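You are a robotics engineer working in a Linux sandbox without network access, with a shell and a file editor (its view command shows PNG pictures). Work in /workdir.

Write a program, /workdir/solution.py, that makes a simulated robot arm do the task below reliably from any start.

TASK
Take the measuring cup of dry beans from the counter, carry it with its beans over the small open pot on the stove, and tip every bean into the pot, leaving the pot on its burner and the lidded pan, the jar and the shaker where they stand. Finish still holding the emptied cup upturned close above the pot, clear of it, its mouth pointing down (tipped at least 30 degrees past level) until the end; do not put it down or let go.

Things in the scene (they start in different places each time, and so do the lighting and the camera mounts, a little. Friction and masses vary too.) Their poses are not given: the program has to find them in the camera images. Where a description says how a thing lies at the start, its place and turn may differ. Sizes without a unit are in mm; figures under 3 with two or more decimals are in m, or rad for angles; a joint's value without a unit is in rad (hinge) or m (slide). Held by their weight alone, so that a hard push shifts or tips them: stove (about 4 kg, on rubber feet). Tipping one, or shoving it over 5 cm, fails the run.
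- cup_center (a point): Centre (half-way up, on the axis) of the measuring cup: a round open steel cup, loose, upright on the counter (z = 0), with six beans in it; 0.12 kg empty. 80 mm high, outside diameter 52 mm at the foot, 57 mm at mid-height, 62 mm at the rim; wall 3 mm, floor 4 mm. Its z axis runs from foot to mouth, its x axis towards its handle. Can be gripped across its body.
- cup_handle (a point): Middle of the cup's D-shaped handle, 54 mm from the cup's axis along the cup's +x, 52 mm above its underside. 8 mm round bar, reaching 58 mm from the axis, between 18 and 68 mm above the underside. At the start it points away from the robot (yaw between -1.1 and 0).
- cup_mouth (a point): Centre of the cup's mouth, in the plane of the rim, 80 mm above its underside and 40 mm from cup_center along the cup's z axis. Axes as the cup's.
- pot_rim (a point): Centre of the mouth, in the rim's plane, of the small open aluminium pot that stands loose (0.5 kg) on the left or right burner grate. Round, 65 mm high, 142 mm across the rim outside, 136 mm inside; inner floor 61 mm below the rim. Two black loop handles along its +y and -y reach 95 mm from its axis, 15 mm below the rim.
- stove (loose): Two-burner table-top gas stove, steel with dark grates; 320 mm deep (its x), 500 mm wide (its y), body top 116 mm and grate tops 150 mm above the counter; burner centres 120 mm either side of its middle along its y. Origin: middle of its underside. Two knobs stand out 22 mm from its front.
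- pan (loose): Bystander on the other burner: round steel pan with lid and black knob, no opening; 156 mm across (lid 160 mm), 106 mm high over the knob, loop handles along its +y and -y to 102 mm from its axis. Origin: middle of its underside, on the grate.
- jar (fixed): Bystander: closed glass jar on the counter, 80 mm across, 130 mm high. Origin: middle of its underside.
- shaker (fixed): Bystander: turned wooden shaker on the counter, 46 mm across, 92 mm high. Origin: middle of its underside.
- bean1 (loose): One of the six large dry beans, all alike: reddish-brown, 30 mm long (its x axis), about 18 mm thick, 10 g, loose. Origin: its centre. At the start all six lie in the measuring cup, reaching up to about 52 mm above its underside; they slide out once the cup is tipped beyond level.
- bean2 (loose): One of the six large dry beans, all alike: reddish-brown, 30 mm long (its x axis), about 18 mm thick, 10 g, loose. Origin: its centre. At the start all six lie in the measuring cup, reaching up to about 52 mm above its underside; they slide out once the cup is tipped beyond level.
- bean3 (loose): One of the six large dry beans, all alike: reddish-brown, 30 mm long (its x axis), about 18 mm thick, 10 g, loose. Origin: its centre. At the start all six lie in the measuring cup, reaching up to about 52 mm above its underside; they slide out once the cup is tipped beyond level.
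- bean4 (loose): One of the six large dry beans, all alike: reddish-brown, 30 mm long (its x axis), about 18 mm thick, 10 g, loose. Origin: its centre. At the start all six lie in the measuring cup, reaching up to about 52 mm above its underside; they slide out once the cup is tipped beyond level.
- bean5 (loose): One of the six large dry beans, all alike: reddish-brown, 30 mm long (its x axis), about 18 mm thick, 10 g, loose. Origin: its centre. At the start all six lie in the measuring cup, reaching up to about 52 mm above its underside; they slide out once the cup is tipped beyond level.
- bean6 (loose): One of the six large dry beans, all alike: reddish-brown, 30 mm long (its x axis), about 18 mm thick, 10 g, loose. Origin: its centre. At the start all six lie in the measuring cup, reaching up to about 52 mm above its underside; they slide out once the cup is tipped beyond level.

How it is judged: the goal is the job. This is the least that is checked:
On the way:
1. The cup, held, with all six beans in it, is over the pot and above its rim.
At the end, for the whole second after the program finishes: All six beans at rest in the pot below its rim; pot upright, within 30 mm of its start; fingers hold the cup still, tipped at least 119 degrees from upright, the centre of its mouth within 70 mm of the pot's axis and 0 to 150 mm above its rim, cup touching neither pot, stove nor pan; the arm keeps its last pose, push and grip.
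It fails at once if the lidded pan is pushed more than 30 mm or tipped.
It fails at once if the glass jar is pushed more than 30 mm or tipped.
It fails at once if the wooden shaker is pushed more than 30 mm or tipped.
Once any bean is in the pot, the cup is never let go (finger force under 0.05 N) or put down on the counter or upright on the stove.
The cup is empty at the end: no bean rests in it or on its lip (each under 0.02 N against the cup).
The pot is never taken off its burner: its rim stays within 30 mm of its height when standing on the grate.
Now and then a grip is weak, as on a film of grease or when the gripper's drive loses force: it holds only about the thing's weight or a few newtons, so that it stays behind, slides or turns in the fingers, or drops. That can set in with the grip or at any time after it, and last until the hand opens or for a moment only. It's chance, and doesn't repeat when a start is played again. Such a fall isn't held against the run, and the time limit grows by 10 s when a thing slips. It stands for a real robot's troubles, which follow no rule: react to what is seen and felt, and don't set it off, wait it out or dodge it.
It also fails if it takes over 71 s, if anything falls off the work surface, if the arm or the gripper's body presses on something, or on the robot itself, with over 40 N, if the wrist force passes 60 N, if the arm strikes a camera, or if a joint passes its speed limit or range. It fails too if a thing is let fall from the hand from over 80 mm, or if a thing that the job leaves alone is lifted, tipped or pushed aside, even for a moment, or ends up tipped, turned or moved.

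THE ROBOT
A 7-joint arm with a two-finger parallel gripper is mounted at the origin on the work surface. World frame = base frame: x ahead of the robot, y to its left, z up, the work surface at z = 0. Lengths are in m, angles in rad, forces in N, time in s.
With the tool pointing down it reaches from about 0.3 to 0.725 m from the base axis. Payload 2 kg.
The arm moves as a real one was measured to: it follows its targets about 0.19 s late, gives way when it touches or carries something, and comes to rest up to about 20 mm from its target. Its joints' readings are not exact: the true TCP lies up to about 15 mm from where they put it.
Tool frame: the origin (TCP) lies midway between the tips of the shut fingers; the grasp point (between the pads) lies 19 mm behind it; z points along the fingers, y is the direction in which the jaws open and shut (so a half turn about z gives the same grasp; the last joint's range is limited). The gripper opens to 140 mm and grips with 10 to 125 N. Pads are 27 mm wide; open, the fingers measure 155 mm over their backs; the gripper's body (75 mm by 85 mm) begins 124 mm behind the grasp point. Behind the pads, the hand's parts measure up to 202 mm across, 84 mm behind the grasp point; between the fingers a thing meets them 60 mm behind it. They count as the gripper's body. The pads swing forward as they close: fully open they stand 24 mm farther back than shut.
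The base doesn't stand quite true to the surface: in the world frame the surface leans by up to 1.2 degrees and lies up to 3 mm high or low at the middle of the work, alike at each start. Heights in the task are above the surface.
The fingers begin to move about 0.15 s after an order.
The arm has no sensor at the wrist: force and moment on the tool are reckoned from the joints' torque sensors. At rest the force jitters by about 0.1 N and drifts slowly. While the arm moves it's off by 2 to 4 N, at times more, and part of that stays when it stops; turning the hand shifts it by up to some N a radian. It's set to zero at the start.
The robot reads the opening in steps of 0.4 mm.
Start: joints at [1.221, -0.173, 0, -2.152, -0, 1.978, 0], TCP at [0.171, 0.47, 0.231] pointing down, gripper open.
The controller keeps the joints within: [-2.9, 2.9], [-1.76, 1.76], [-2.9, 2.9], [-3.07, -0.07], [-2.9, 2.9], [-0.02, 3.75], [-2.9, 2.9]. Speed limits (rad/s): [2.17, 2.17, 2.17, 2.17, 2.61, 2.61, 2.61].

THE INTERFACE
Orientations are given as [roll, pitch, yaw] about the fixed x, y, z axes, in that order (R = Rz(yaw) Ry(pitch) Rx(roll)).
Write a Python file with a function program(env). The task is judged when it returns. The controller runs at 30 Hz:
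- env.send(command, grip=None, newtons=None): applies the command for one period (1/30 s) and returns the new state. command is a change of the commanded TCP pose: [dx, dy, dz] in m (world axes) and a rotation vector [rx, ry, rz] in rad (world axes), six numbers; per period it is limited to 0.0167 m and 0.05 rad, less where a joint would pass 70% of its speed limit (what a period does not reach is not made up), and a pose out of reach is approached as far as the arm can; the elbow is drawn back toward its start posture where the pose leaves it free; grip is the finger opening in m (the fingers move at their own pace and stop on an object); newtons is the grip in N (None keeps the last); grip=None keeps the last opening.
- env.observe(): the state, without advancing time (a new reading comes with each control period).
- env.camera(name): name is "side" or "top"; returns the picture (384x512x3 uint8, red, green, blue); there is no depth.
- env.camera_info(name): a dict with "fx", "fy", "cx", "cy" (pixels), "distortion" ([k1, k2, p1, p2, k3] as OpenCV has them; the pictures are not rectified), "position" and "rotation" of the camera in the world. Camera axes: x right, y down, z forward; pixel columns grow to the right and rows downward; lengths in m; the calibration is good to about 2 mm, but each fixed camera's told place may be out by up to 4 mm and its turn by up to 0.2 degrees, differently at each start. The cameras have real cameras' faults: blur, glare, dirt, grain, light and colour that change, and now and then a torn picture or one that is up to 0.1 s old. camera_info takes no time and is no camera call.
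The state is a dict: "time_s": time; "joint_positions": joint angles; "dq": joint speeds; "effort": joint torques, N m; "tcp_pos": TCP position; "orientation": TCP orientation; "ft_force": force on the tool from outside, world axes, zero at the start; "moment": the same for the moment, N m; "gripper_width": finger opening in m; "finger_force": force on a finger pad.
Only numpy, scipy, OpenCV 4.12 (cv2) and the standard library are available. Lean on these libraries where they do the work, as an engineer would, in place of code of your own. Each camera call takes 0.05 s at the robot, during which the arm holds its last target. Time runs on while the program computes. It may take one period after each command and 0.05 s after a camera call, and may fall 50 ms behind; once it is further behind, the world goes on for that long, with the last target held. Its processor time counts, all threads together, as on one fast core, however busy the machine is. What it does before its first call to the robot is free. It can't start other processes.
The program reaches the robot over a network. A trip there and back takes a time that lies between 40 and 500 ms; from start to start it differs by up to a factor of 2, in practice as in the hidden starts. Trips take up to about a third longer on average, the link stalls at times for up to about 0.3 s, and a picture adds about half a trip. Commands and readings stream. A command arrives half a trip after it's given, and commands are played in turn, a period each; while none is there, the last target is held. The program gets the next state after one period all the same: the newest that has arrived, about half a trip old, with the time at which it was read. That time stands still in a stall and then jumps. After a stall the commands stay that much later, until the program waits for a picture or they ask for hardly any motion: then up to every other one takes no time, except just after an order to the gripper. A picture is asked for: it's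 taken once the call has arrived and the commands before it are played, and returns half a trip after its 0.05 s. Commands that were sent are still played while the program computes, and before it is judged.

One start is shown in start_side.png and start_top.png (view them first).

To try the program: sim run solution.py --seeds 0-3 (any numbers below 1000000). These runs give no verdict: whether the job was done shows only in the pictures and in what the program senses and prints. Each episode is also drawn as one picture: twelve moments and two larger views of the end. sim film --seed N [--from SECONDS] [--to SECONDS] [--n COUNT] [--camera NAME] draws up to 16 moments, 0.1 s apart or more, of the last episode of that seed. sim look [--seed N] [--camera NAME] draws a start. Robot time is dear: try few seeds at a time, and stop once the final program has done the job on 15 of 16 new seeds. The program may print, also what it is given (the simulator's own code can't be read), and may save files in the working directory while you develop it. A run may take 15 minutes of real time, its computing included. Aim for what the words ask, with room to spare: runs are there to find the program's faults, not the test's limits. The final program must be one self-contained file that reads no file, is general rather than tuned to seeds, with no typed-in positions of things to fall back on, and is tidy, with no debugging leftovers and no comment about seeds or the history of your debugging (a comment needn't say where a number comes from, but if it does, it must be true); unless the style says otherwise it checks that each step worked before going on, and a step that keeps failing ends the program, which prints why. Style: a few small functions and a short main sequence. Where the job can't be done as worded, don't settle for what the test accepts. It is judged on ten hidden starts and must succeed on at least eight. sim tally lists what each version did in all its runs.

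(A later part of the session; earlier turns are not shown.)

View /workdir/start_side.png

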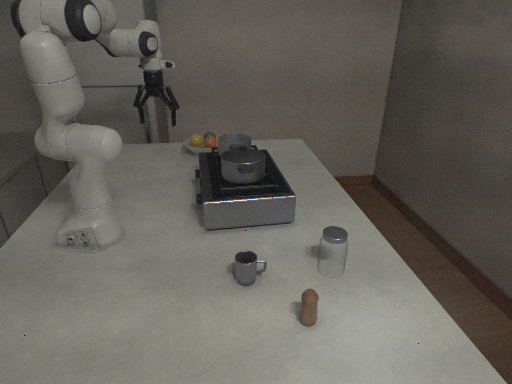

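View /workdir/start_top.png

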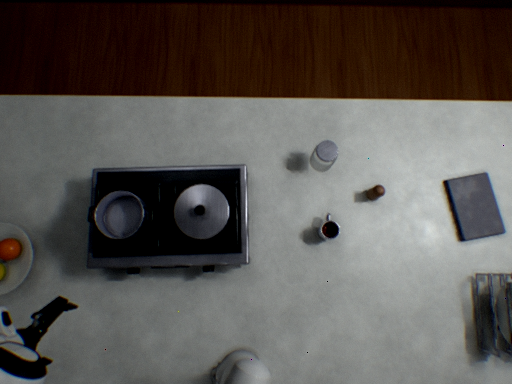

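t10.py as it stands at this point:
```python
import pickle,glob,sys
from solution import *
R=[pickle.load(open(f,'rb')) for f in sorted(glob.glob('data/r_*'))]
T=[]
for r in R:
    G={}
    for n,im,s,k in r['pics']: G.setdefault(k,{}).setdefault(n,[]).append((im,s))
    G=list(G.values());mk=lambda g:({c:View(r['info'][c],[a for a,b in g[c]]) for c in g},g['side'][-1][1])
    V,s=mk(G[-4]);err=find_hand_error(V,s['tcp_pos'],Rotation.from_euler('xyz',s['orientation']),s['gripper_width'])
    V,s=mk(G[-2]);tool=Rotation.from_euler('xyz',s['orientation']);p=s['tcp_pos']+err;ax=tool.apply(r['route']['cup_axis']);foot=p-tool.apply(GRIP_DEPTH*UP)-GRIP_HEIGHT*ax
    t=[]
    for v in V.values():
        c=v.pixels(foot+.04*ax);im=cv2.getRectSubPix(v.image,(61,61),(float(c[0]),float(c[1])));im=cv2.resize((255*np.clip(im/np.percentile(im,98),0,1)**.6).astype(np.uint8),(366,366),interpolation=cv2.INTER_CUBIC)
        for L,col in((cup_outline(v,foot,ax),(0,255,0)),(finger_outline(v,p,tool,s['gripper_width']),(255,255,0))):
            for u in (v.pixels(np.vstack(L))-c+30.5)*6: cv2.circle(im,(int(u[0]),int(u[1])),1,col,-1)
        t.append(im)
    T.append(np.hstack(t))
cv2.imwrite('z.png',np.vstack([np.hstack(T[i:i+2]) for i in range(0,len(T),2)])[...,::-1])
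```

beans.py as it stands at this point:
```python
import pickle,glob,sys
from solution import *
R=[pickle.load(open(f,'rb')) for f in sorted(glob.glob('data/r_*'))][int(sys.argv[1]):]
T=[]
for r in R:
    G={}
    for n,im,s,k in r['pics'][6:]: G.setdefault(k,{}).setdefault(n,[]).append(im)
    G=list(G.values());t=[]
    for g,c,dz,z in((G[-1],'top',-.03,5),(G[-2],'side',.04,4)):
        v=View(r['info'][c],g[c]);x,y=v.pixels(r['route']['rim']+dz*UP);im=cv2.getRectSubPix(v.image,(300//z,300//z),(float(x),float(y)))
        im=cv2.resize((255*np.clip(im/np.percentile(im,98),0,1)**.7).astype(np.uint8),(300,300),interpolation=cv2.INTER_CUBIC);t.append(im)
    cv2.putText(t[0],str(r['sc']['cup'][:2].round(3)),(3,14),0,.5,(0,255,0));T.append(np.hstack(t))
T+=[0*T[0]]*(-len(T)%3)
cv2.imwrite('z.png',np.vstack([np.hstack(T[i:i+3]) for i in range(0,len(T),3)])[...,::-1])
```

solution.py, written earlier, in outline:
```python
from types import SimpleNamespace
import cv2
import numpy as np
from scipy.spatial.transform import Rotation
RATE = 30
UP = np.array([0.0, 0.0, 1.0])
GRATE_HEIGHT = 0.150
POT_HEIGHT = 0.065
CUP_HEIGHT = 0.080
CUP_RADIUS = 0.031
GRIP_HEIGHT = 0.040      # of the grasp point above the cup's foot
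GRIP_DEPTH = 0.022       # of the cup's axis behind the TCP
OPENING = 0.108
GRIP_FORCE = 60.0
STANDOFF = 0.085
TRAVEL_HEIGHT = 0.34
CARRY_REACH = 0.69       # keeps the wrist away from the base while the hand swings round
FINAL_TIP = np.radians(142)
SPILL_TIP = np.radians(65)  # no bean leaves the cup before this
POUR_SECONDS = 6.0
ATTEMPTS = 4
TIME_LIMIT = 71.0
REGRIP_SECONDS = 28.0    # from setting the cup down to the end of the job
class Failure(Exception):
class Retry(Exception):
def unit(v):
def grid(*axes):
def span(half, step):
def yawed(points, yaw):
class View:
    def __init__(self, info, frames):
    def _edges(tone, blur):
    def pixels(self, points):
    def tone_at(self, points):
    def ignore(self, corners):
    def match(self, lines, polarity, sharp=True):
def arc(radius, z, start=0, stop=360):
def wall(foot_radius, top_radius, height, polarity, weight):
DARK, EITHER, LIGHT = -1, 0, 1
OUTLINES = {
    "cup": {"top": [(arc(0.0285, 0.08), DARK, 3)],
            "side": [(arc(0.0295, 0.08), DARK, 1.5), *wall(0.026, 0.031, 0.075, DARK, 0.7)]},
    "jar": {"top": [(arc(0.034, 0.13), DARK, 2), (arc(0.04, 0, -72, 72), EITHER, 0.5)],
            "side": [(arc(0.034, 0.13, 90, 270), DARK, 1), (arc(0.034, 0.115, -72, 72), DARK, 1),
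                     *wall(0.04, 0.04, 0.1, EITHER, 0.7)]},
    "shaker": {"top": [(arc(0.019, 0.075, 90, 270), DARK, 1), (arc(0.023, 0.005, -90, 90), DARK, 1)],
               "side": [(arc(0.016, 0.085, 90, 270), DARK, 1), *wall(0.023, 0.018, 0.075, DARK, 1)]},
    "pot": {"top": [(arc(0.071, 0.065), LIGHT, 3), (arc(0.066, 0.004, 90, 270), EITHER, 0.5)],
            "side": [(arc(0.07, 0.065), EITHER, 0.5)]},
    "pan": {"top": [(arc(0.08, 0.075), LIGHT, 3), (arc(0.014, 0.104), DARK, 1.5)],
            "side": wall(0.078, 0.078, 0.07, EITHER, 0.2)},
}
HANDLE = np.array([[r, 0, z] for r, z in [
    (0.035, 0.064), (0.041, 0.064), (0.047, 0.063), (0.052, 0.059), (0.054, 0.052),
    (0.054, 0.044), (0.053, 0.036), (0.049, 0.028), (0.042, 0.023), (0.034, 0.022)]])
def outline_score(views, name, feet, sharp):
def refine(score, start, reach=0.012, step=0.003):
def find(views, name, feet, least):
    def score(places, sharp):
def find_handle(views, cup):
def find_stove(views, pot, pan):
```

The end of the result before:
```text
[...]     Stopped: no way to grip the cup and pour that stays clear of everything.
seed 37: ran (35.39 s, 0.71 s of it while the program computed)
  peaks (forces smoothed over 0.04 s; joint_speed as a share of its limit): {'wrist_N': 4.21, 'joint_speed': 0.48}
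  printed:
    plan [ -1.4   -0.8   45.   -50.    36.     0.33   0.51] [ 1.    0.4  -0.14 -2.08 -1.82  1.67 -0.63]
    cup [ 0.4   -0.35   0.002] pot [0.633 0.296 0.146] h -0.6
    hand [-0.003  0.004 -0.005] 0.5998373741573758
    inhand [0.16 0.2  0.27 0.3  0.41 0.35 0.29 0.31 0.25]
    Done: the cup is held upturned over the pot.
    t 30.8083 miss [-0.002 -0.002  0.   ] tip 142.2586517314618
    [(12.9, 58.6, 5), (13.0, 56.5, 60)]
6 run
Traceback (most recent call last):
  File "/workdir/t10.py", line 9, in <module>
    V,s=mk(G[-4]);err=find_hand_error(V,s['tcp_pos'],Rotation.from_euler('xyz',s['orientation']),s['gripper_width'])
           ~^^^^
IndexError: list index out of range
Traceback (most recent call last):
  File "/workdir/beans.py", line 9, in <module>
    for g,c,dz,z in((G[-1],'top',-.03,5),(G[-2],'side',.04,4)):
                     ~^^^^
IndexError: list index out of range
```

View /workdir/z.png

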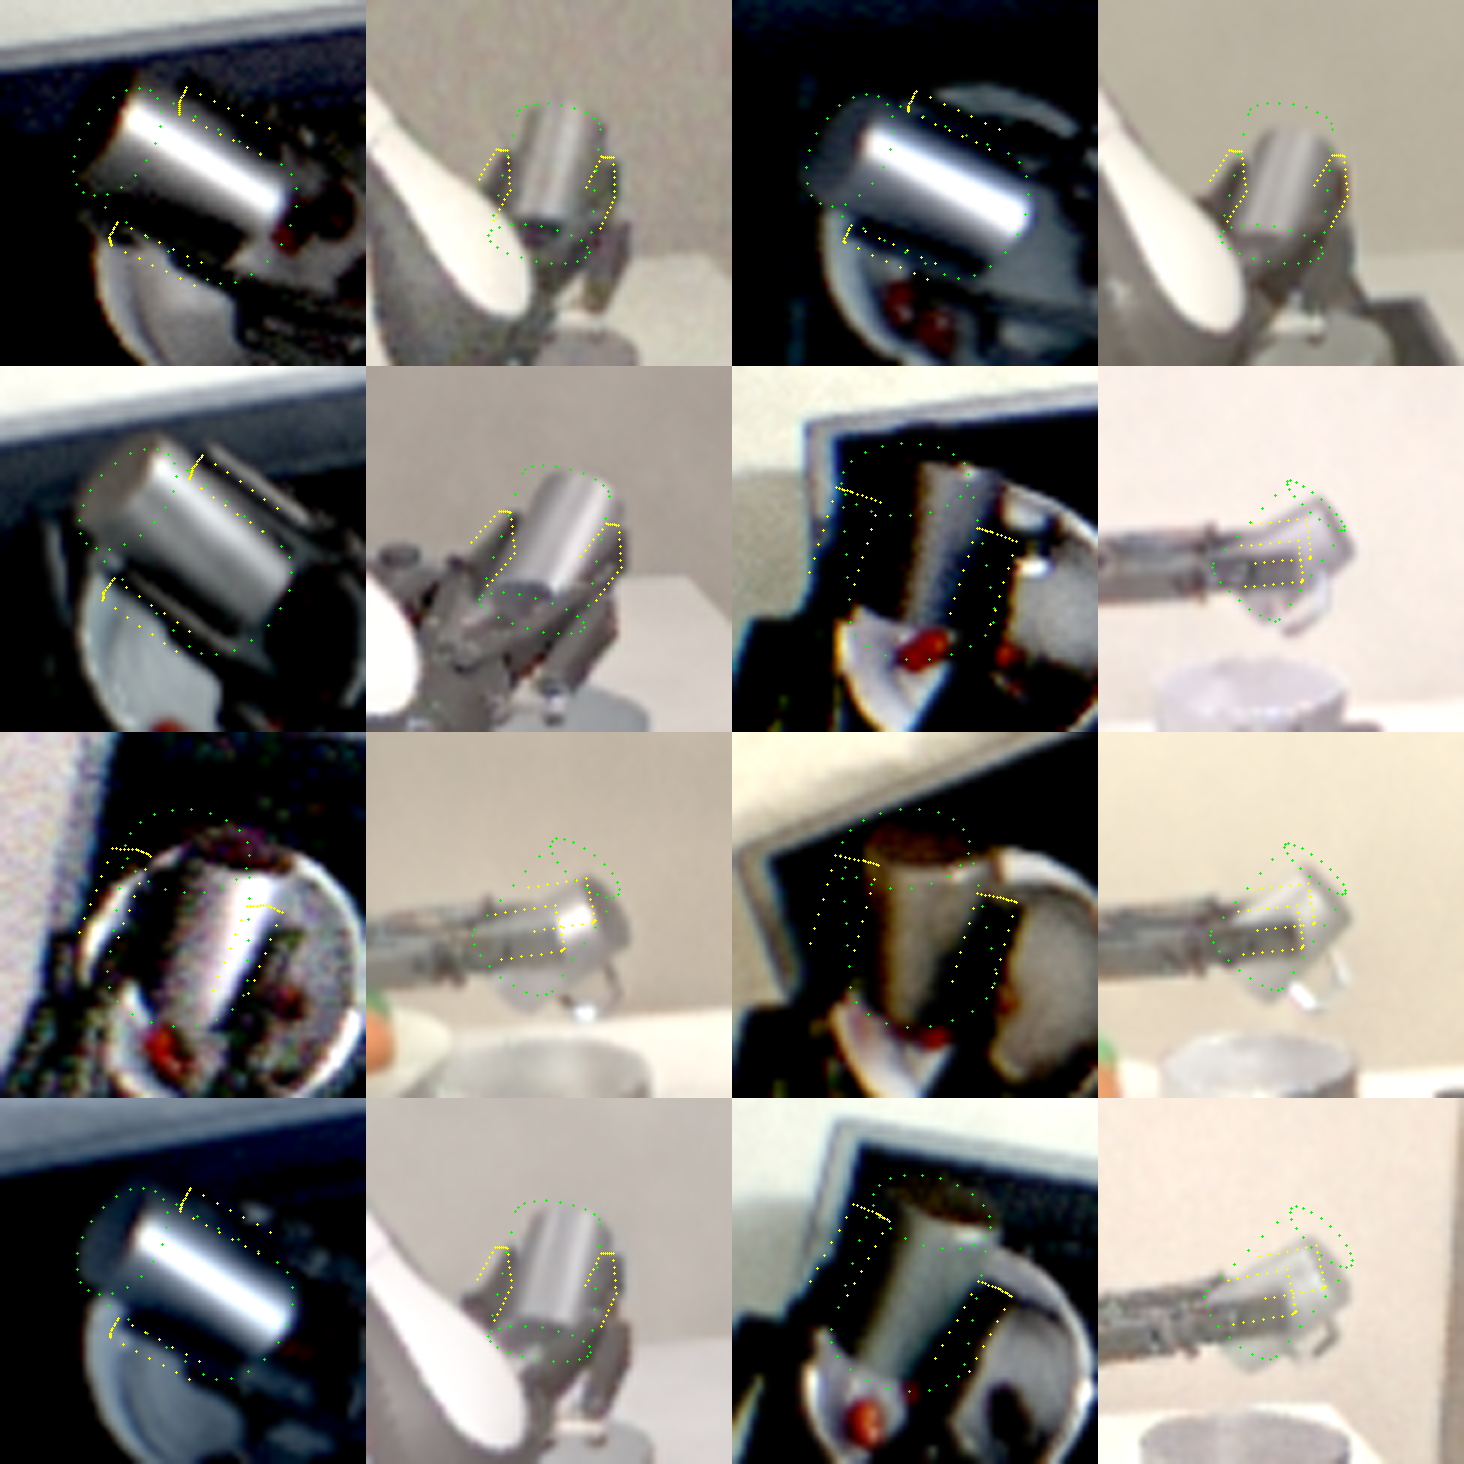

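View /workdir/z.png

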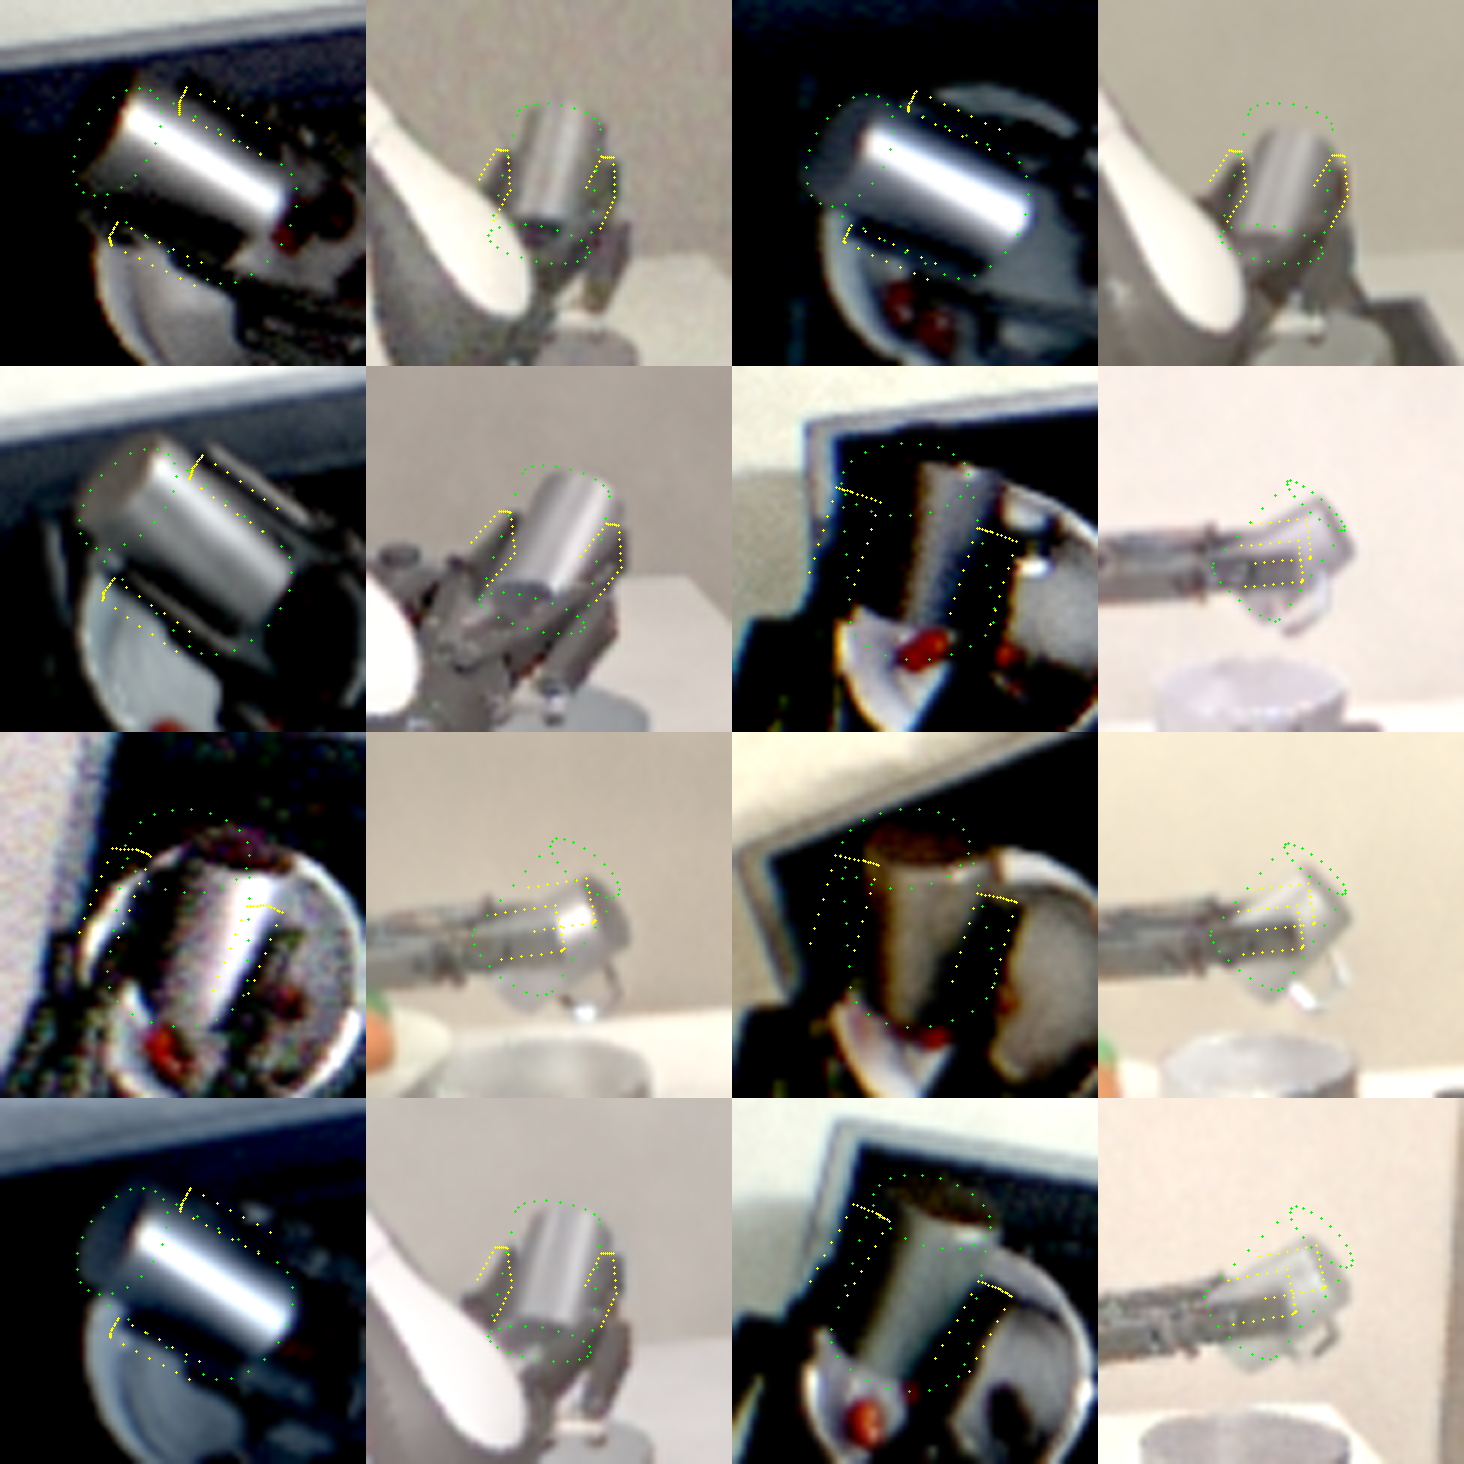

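```bash
cd /workdir; mkdir -p bad; for f in data/r_*; do [ $(stat -c %s $f) -lt 4500000 ] && mv $f bad/; done; ls bad; python3 t10.py >/dev/null; cp z.png z2.png; python3 beans.py 0; cp z.png z3.png; cat > t11.py <<'E'
import pickle,glob
from solution import *
np.set_printoptions(linewidth=220,precision=3,suppress=True)
r=pickle.load(open(glob.glob('bad/r_*')[0],'rb'))
V={c:View(r['info'][c],[p[1] for p in r['pics'] if p[0]==c]) for c in('top','side')}
s=survey(V);print(s);pickle.dump(s,open('s36.pkl','wb'))
cv2.imwrite('z.png',cv2.resize(np.hstack([v.image for v in V.values()])[...,::-1],None,fx=1.6,fy=1.6))
H=s.handle+span(1.2,.15);L=np.radians([20,25,30,35,40,45,50,55]);ch=grid(H,L,np.radians([-50]))
g,ro,sp=rehearse(s,Route(s,np.array([.171,.47,.231,1.221,0,0]),False,*ch.T),REST)
for h,a,b,c in zip(H,*[x.reshape(len(H),-1) for x in(g,ro,sp)]): print(round(h,2),(a*1000).round(),b.round(2),c.round(1))
E
python3 t11.py
```

View /workdir/z.png

View /workdir/z2.png

View /workdir/z3.png

```text
r_1799222548739583470.pkl
namespace(cup=array([ 0.598, -0.24 ,  0.005]), jar=array([ 0.705, -0.262,  0.003]), shaker=array([ 0.627, -0.44 ,  0.006]), pot=array([0.551, 0.178, 0.156]), pan=array([ 0.444, -0.032,  0.154]), handle=np.float64(-0.7999999999999992), stove=array([0.504, 0.079, 0.   ]), stove_yaw=np.float64(-0.5012375960770233))
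-2.0 [-20. -20. -20. -20. -20. -20. -20. -20.] [0.64 0.63 0.63 0.63 0.63 0.62 0.59 0.56] [0.3 0.3 0.3 0.3 0.3 0.3 0.4 0.4]
-1.85 [-20. -18. -20. -20. -20. -24. -29. -29.] [0.64 0.63 0.63 0.63 0.63 0.62 0.59 0.56] [0.3 0.3 0.3 0.3 0.3 0.3 0.3 0.3]
-1.7 [-15. -18. -20. -20. -23. -36. -49. -59.] [0.64 0.63 0.63 0.63 0.63 0.62 0.59 0.56] [0.3 0.3 0.3 0.3 0.3 0.3 0.3 0.3]
-1.55 [-15. -18. -20. -20. -24. -36. -50. -66.] [0.64 0.63 0.63 0.63 0.63 0.62 0.59 0.55] [0.3 0.3 0.3 0.3 0.3 0.3 0.3 0.3]
-1.4 [-13. -16. -20. -23. -36. -44. -47. -63.] [0.64 0.63 0.63 0.63 0.63 0.61 0.58 0.49] [0.3 0.3 0.3 0.3 0.3 0.3 0.3 0.3]
-1.25 [-13.  -8. -20. -40. -58. -60. -60. -60.] [0.64 0.63 0.63 0.63 0.63 0.61 0.53 0.42] [0.3 0.3 0.3 0.3 0.3 0.4 0.4 0.4]
-1.1 [-13. -13. -29. -51. -60. -60. -60. -60.] [0.64 0.63 0.63 0.63 0.63 0.61 0.47 0.35] [0.3 0.3 0.3 0.3 0.4 0.4 0.5 0.5]
-0.95 [-13. -16. -32. -55. -60. -60. -60. -60.] [0.64 0.63 0.63 0.63 0.63 0.56 0.41 0.29] [0.3 0.3 0.3 0.4 0.5 0.6 0.7 0.7]
-0.8 [-13. -19. -30. -52. -60. -60. -60. -60.] [0.64 0.63 0.63 0.59 0.56 0.5  0.34 0.21] [0.3 0.3 0.3 0.5 0.7 0.9 0.9 1.2]
-0.65 [-16. -24. -23. -43. -60. -60. -60. -60.] [ 0.64  0.63  0.58  0.53  0.49  0.44 -0.12  0.04] [0.3 0.3 0.3 0.7 1.1 1.8 2.5 2.2]
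-0.5 [-18. -32. -34. -27. -42. -52. -90. -90.] [   0.64    0.61    0.5     0.47   -0.96   -1.66 -160.3    -5.96] [  0.3   0.3   0.3   1.    5.5   6.1 283.3  18.2]
-0.35 [-18. -37. -57. -45. -30. -28. -28. -39.] [ 0.64  0.6   0.49  0.32 -1.41 -0.03 -0.2  -0.4 ] [0.3 0.3 0.4 4.1 5.8 1.3 0.7 0.8]
-0.2 [-15. -33. -38. -23. -78. -73. -64. -57.] [ 0.64  0.63  0.55  0.47  0.14 -0.03 -0.17 -0.28] [0.3 0.3 0.5 1.6 4.  2.3 2.3 2.3]
-0.05 [-13. -22. -26. -20. -20. -45. -36. -28.] [ 0.64  0.63  0.6   0.54  0.48  0.12  0.01 -0.13] [0.3 0.3 0.5 1.  1.7 2.1 1.4 1.5]
0.1 [-13. -13. -19. -20. -20. -20. -23. -25.] [ 0.64  0.63  0.63  0.62  0.56  0.45 -0.01 -0.16] [0.3 0.3 0.4 0.7 1.  1.2 1.3 1.8]
0.25 [-13. -17. -20. -20. -20. -20. -20. -20.] [ 0.64  0.63  0.63  0.63  0.59  0.4   0.18 -0.15] [0.3 0.3 0.4 0.5 0.6 0.7 0.9 2.2]
0.4 [-15. -18. -20. -20. -20. -20. -20. -20.] [ 0.64  0.63  0.63  0.63  0.56  0.35  0.14 -0.05] [0.3 0.3 0.4 0.5 0.5 0.6 0.8 1.6]
Traceback (most recent call last):
  File "/workdir/t10.py", line 18, in <module>
    cv2.imwrite('z.png',np.vstack([np.hstack(T[i:i+2]) for i in range(0,len(T),2)])[...,::-1])
                        ~~~~~~~~~^^^^^^^^^^^^^^^^^^^^^^^^^^^^^^^^^^^^^^^^^^^^^^^^^^
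ValueError: all the input array dimensions except for the concatenation axis must match exactly, but along dimension 1, the array at index 0 has size 1464 and the array at index 3 has size 732
[ WARN:0@2.544] global loadsave.cpp:1063 imwrite_ Unsupported depth image for selected encoder is fallbacked to CV_8U.
```

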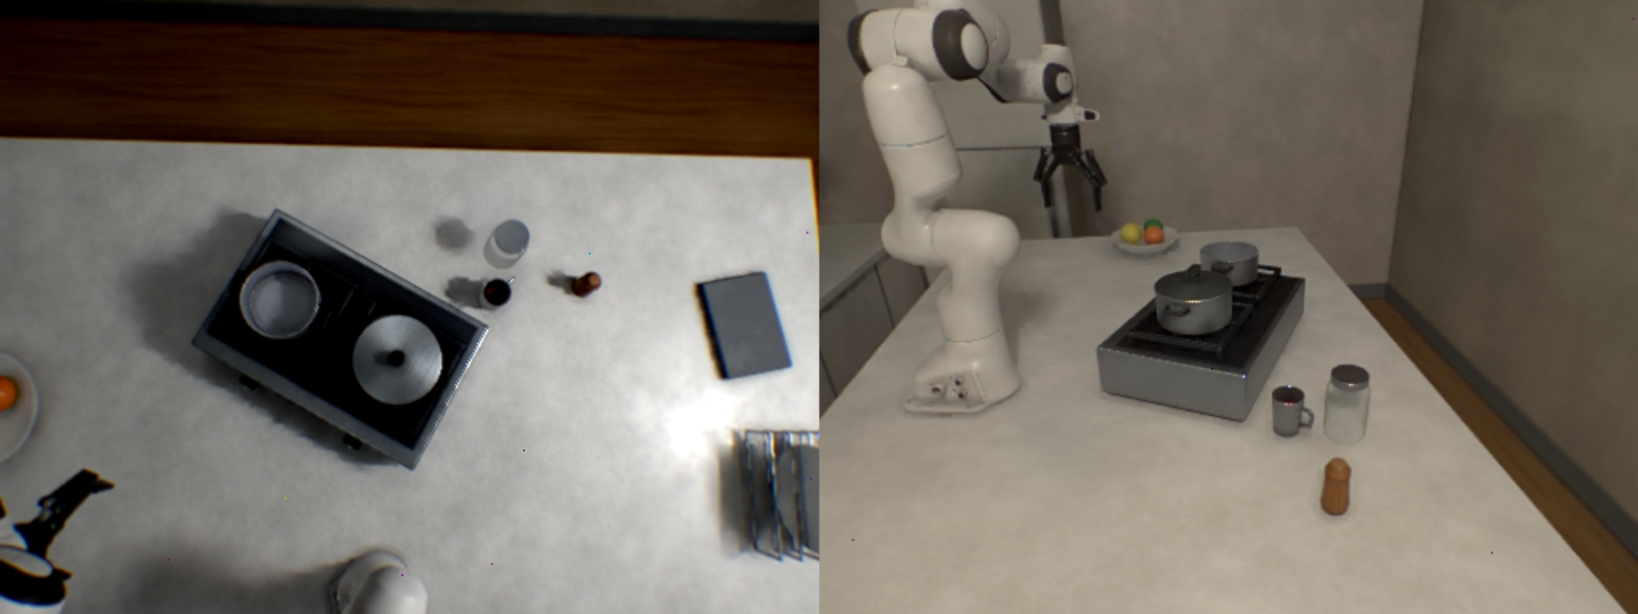

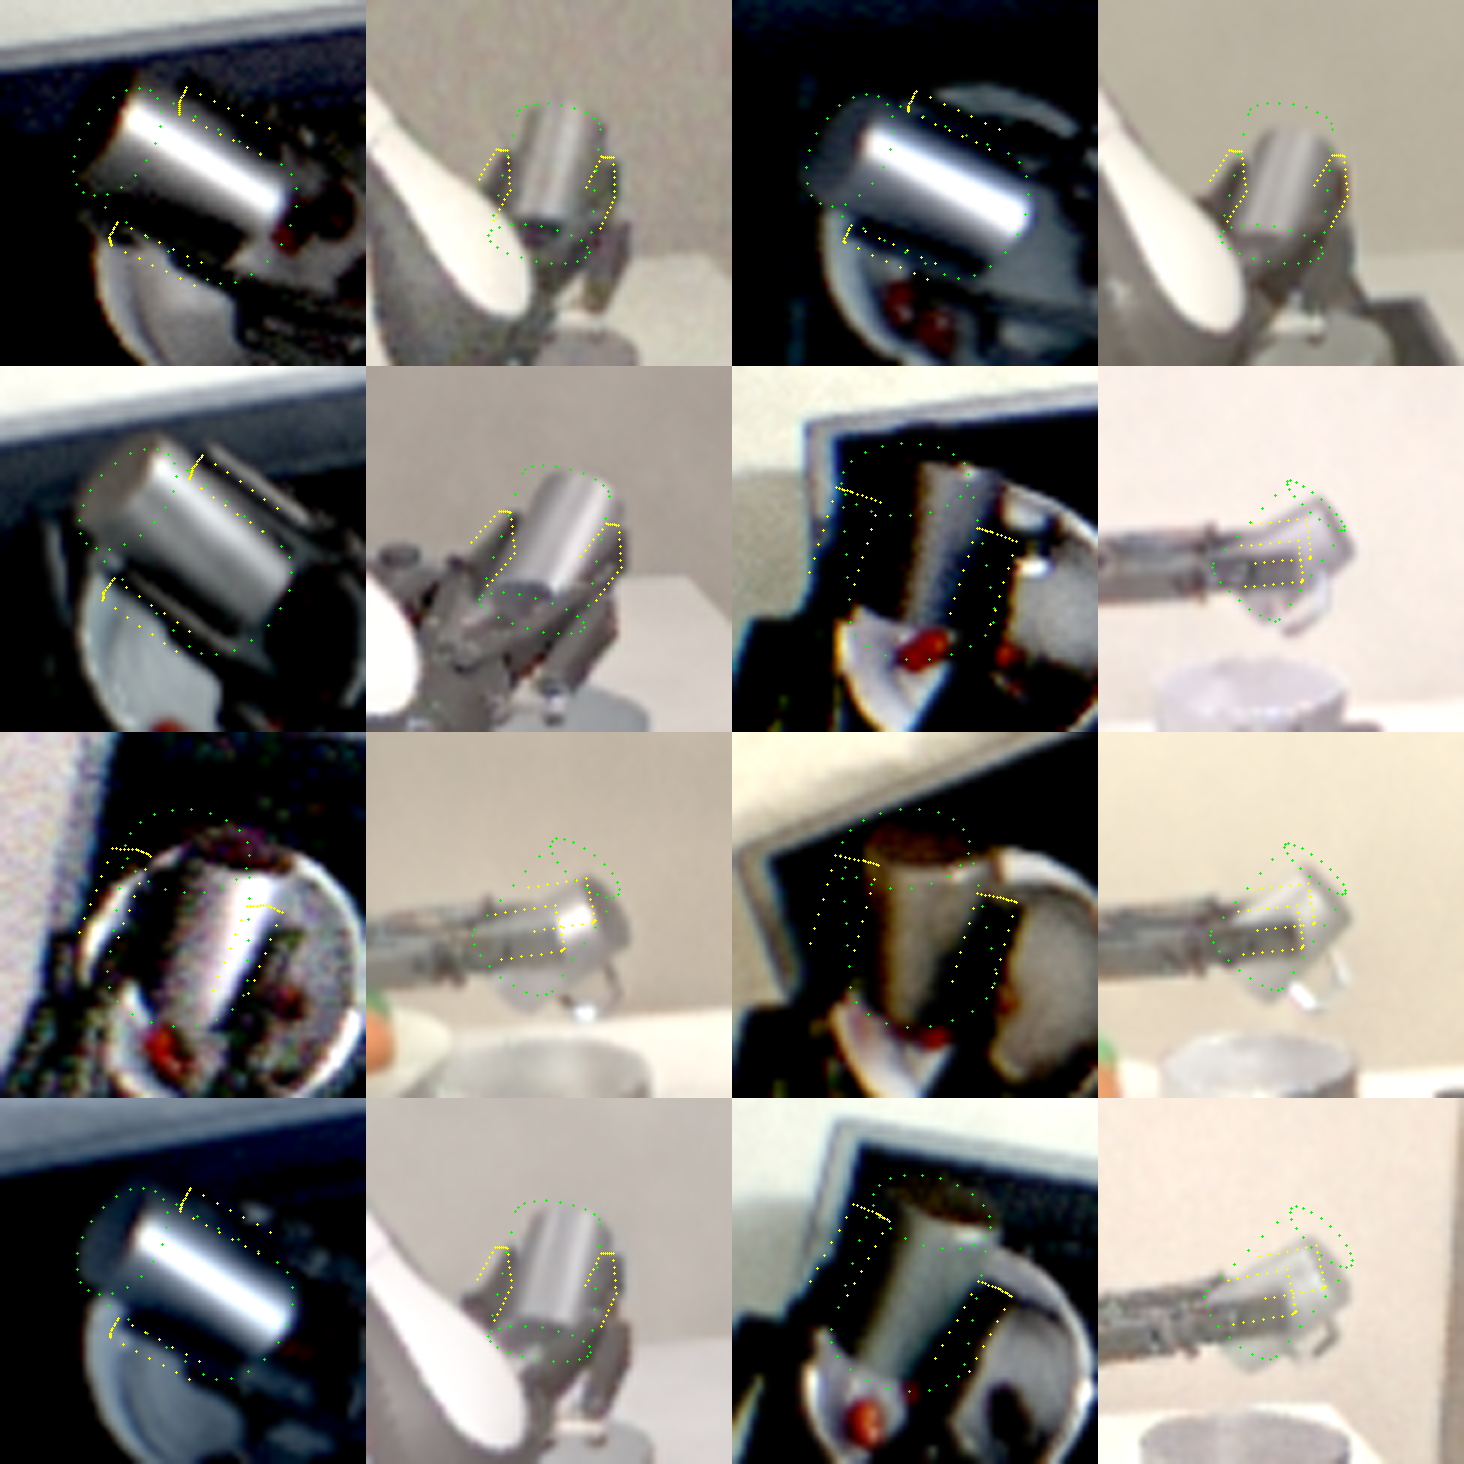

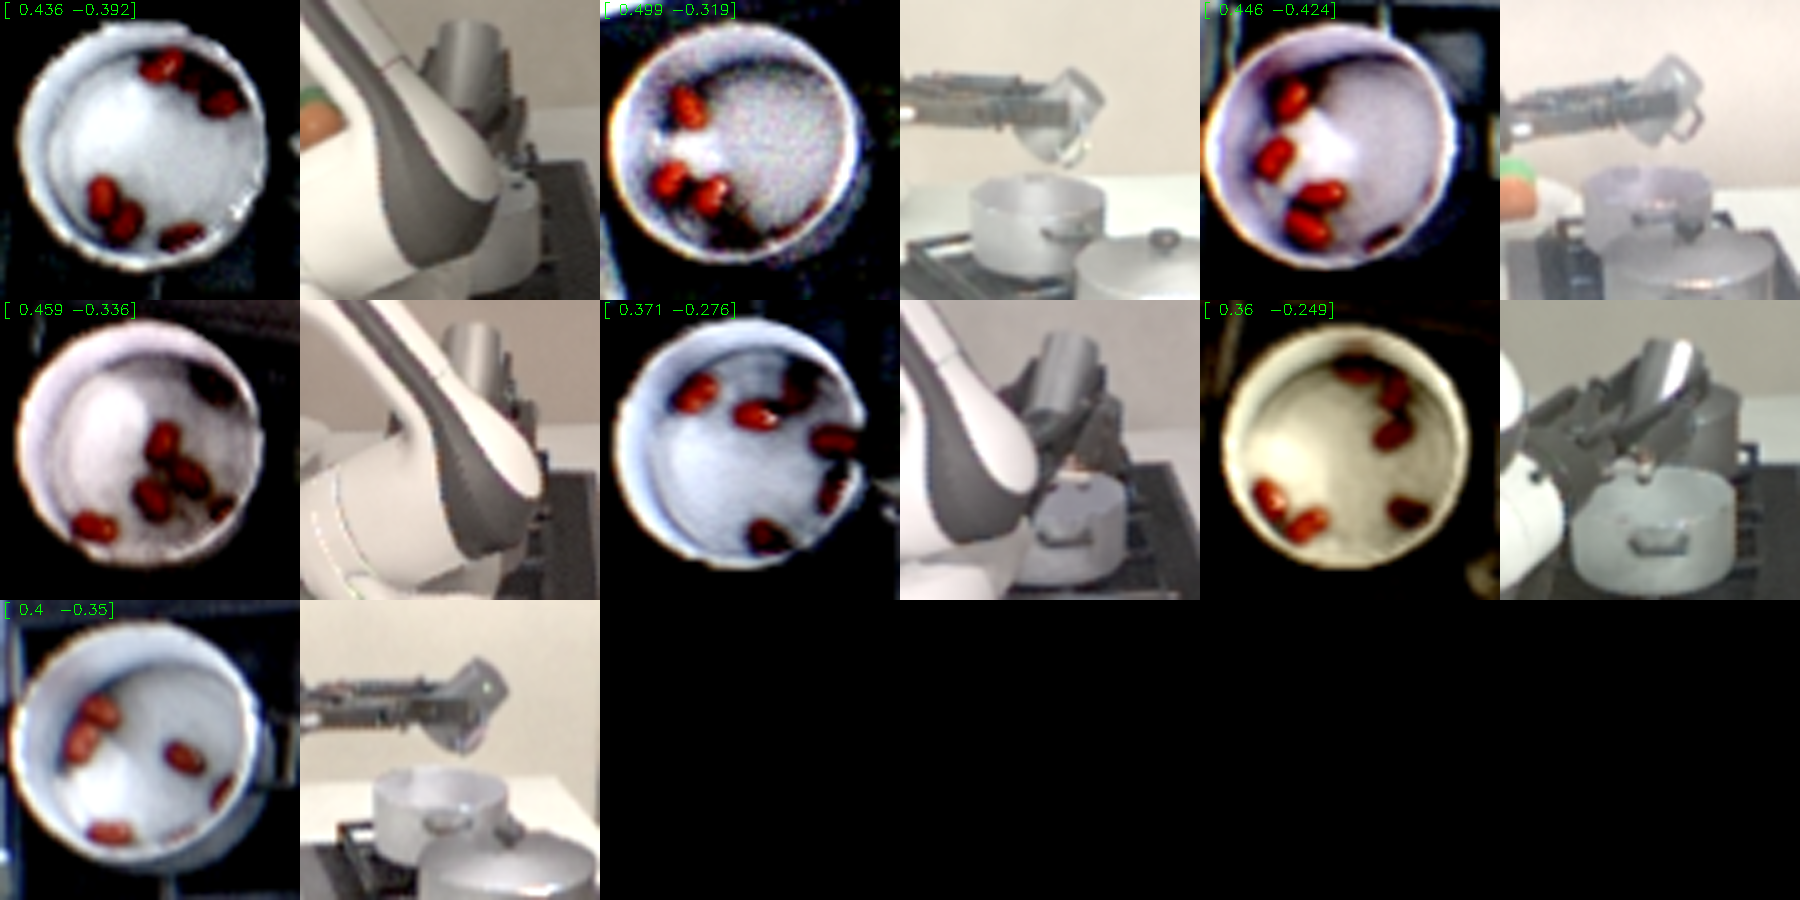

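```bash
cd /workdir; cat > mc.py <<'E'
import pickle,glob
from solution import *
np.set_printoptions(linewidth=220,precision=3,suppress=True)
def scenes(n,seed=0):
    g=np.random.default_rng(seed);U=g.uniform;out=[]
    while len(out)<n:
        s=SimpleNamespace(cup=np.r_[U(.32,.62),U(-.43,-.17),0],stove=np.r_[U(.5,.68),U(.06,.31),0],stove_yaw=U(-.5,.45),jar=np.r_[U(.66,.76),U(-.32,-.23),0],shaker=np.r_[U(.555,.65),U(-.48,-.385),0],handle=U(-1.15,.05))
        k=g.choice([-1,1]);s.pot=s.stove+yawed(np.r_[0,k*.12,.15],s.stove_yaw);s.pan=s.stove+yawed(np.r_[0,-k*.12,.15],s.stove_yaw)
        if box_gap(yawed(s.cup-s.stove,-s.stove_yaw),[.16,.25,1])<.06 or np.linalg.norm(s.cup-s.jar)<.105 or np.linalg.norm(s.cup-s.shaker)<.1 or np.hypot(*s.pot[:2])>.73: continue
        out.append(s)
    return out
START=np.array([.171,.47,.231,1.221,0,0])
def grasp_gap(s,ch):
    r=Route(s,START,False,*ch.T);g=9
    for p in(r.grasp,r.ready):
        F=np.tile(np.eye(4),(len(ch),7,1,1));F[:,-1,:3,:3]=attitude(p).as_matrix();F[:,-1,:3,3]=p[:,:3];F[:,4,:3,3]=[0,0,5];g=np.minimum(g,clearance(s,F))
    return g
if __name__=='__main__':
    L=np.radians([0,10,15,20,25,30,35,40,45]);s=pickle.load(open('s36.pkl','rb'));H=s.handle+span(1.2,.15)
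    for h,g in zip(H,grasp_gap(s,grid(H,L,[-1])).reshape(len(H),-1)): print(round(h,2),(g*1000).round())
    G=np.array([grasp_gap(s,grid(s.handle+span(.9,.1),L,[-1])).reshape(-1,len(L)).max(0) for s in scenes(1000)])
    for t in(0,.005,.01,.015,.02): print(t,(G<t).mean(0))
E
python3 mc.py
```

```text
-2.0 [-19. -20. -20. -20. -20. -20. -20. -20. -20.]
-1.85 [-20. -20. -20. -20. -18. -20. -20. -20. -20.]
-1.7 [-20. -19. -15. -15. -18. -20. -20. -20. -20.]
-1.55 [-19. -10. -12. -15. -18. -20. -20. -20. -20.]
-1.4 [-11.   1.  -3. -10. -16. -20. -20. -29. -36.]
-1.25 [ -2.  12.   7.   1.  -5. -19. -35. -48. -59.]
-1.1 [  9.  23.  18.  12.  -6. -28. -46. -60. -60.]
-0.95 [ 20.  31.  25.  14.  -9. -31. -51. -60. -60.]
-0.8 [ 31.  39.  31.  15.  -7. -29. -48. -60. -60.]
-0.65 [ 39.  37.  32.  19.  -2. -21. -38. -52. -60.]
-0.5 [ 38.  29.  24.  19.   7. -10. -23. -33. -41.]
-0.35 [ 29.  21.  18.  14.  11.   1. -10. -20. -26.]
-0.2 [ 22.  17.  15.   8.   2.  -4. -10. -16. -20.]
-0.05 [ 18.  12.   6.  -0.  -7. -13. -18. -20. -20.]
0.1 [ 16.   4.  -2.  -7. -13. -19. -20. -20. -20.]
0.25 [  8.  -2.  -7. -13. -18. -20. -20. -20. -20.]
0.4 [  1.  -7. -11. -15. -18. -20. -20. -20. -20.]
0 [0.003 0.003 0.003 0.008 0.013 0.015 0.016 0.017 0.017]
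0.005 [0.003 0.004 0.006 0.013 0.017 0.017 0.02  0.02  0.019]
0.01 [0.004 0.005 0.012 0.017 0.023 0.024 0.025 0.023 0.023]
0.015 [0.007 0.007 0.016 0.025 0.031 0.036 0.035 0.034 0.033]
0.02 [0.009 0.011 0.021 0.034 0.036 0.043 0.043 0.043 0.043]
```

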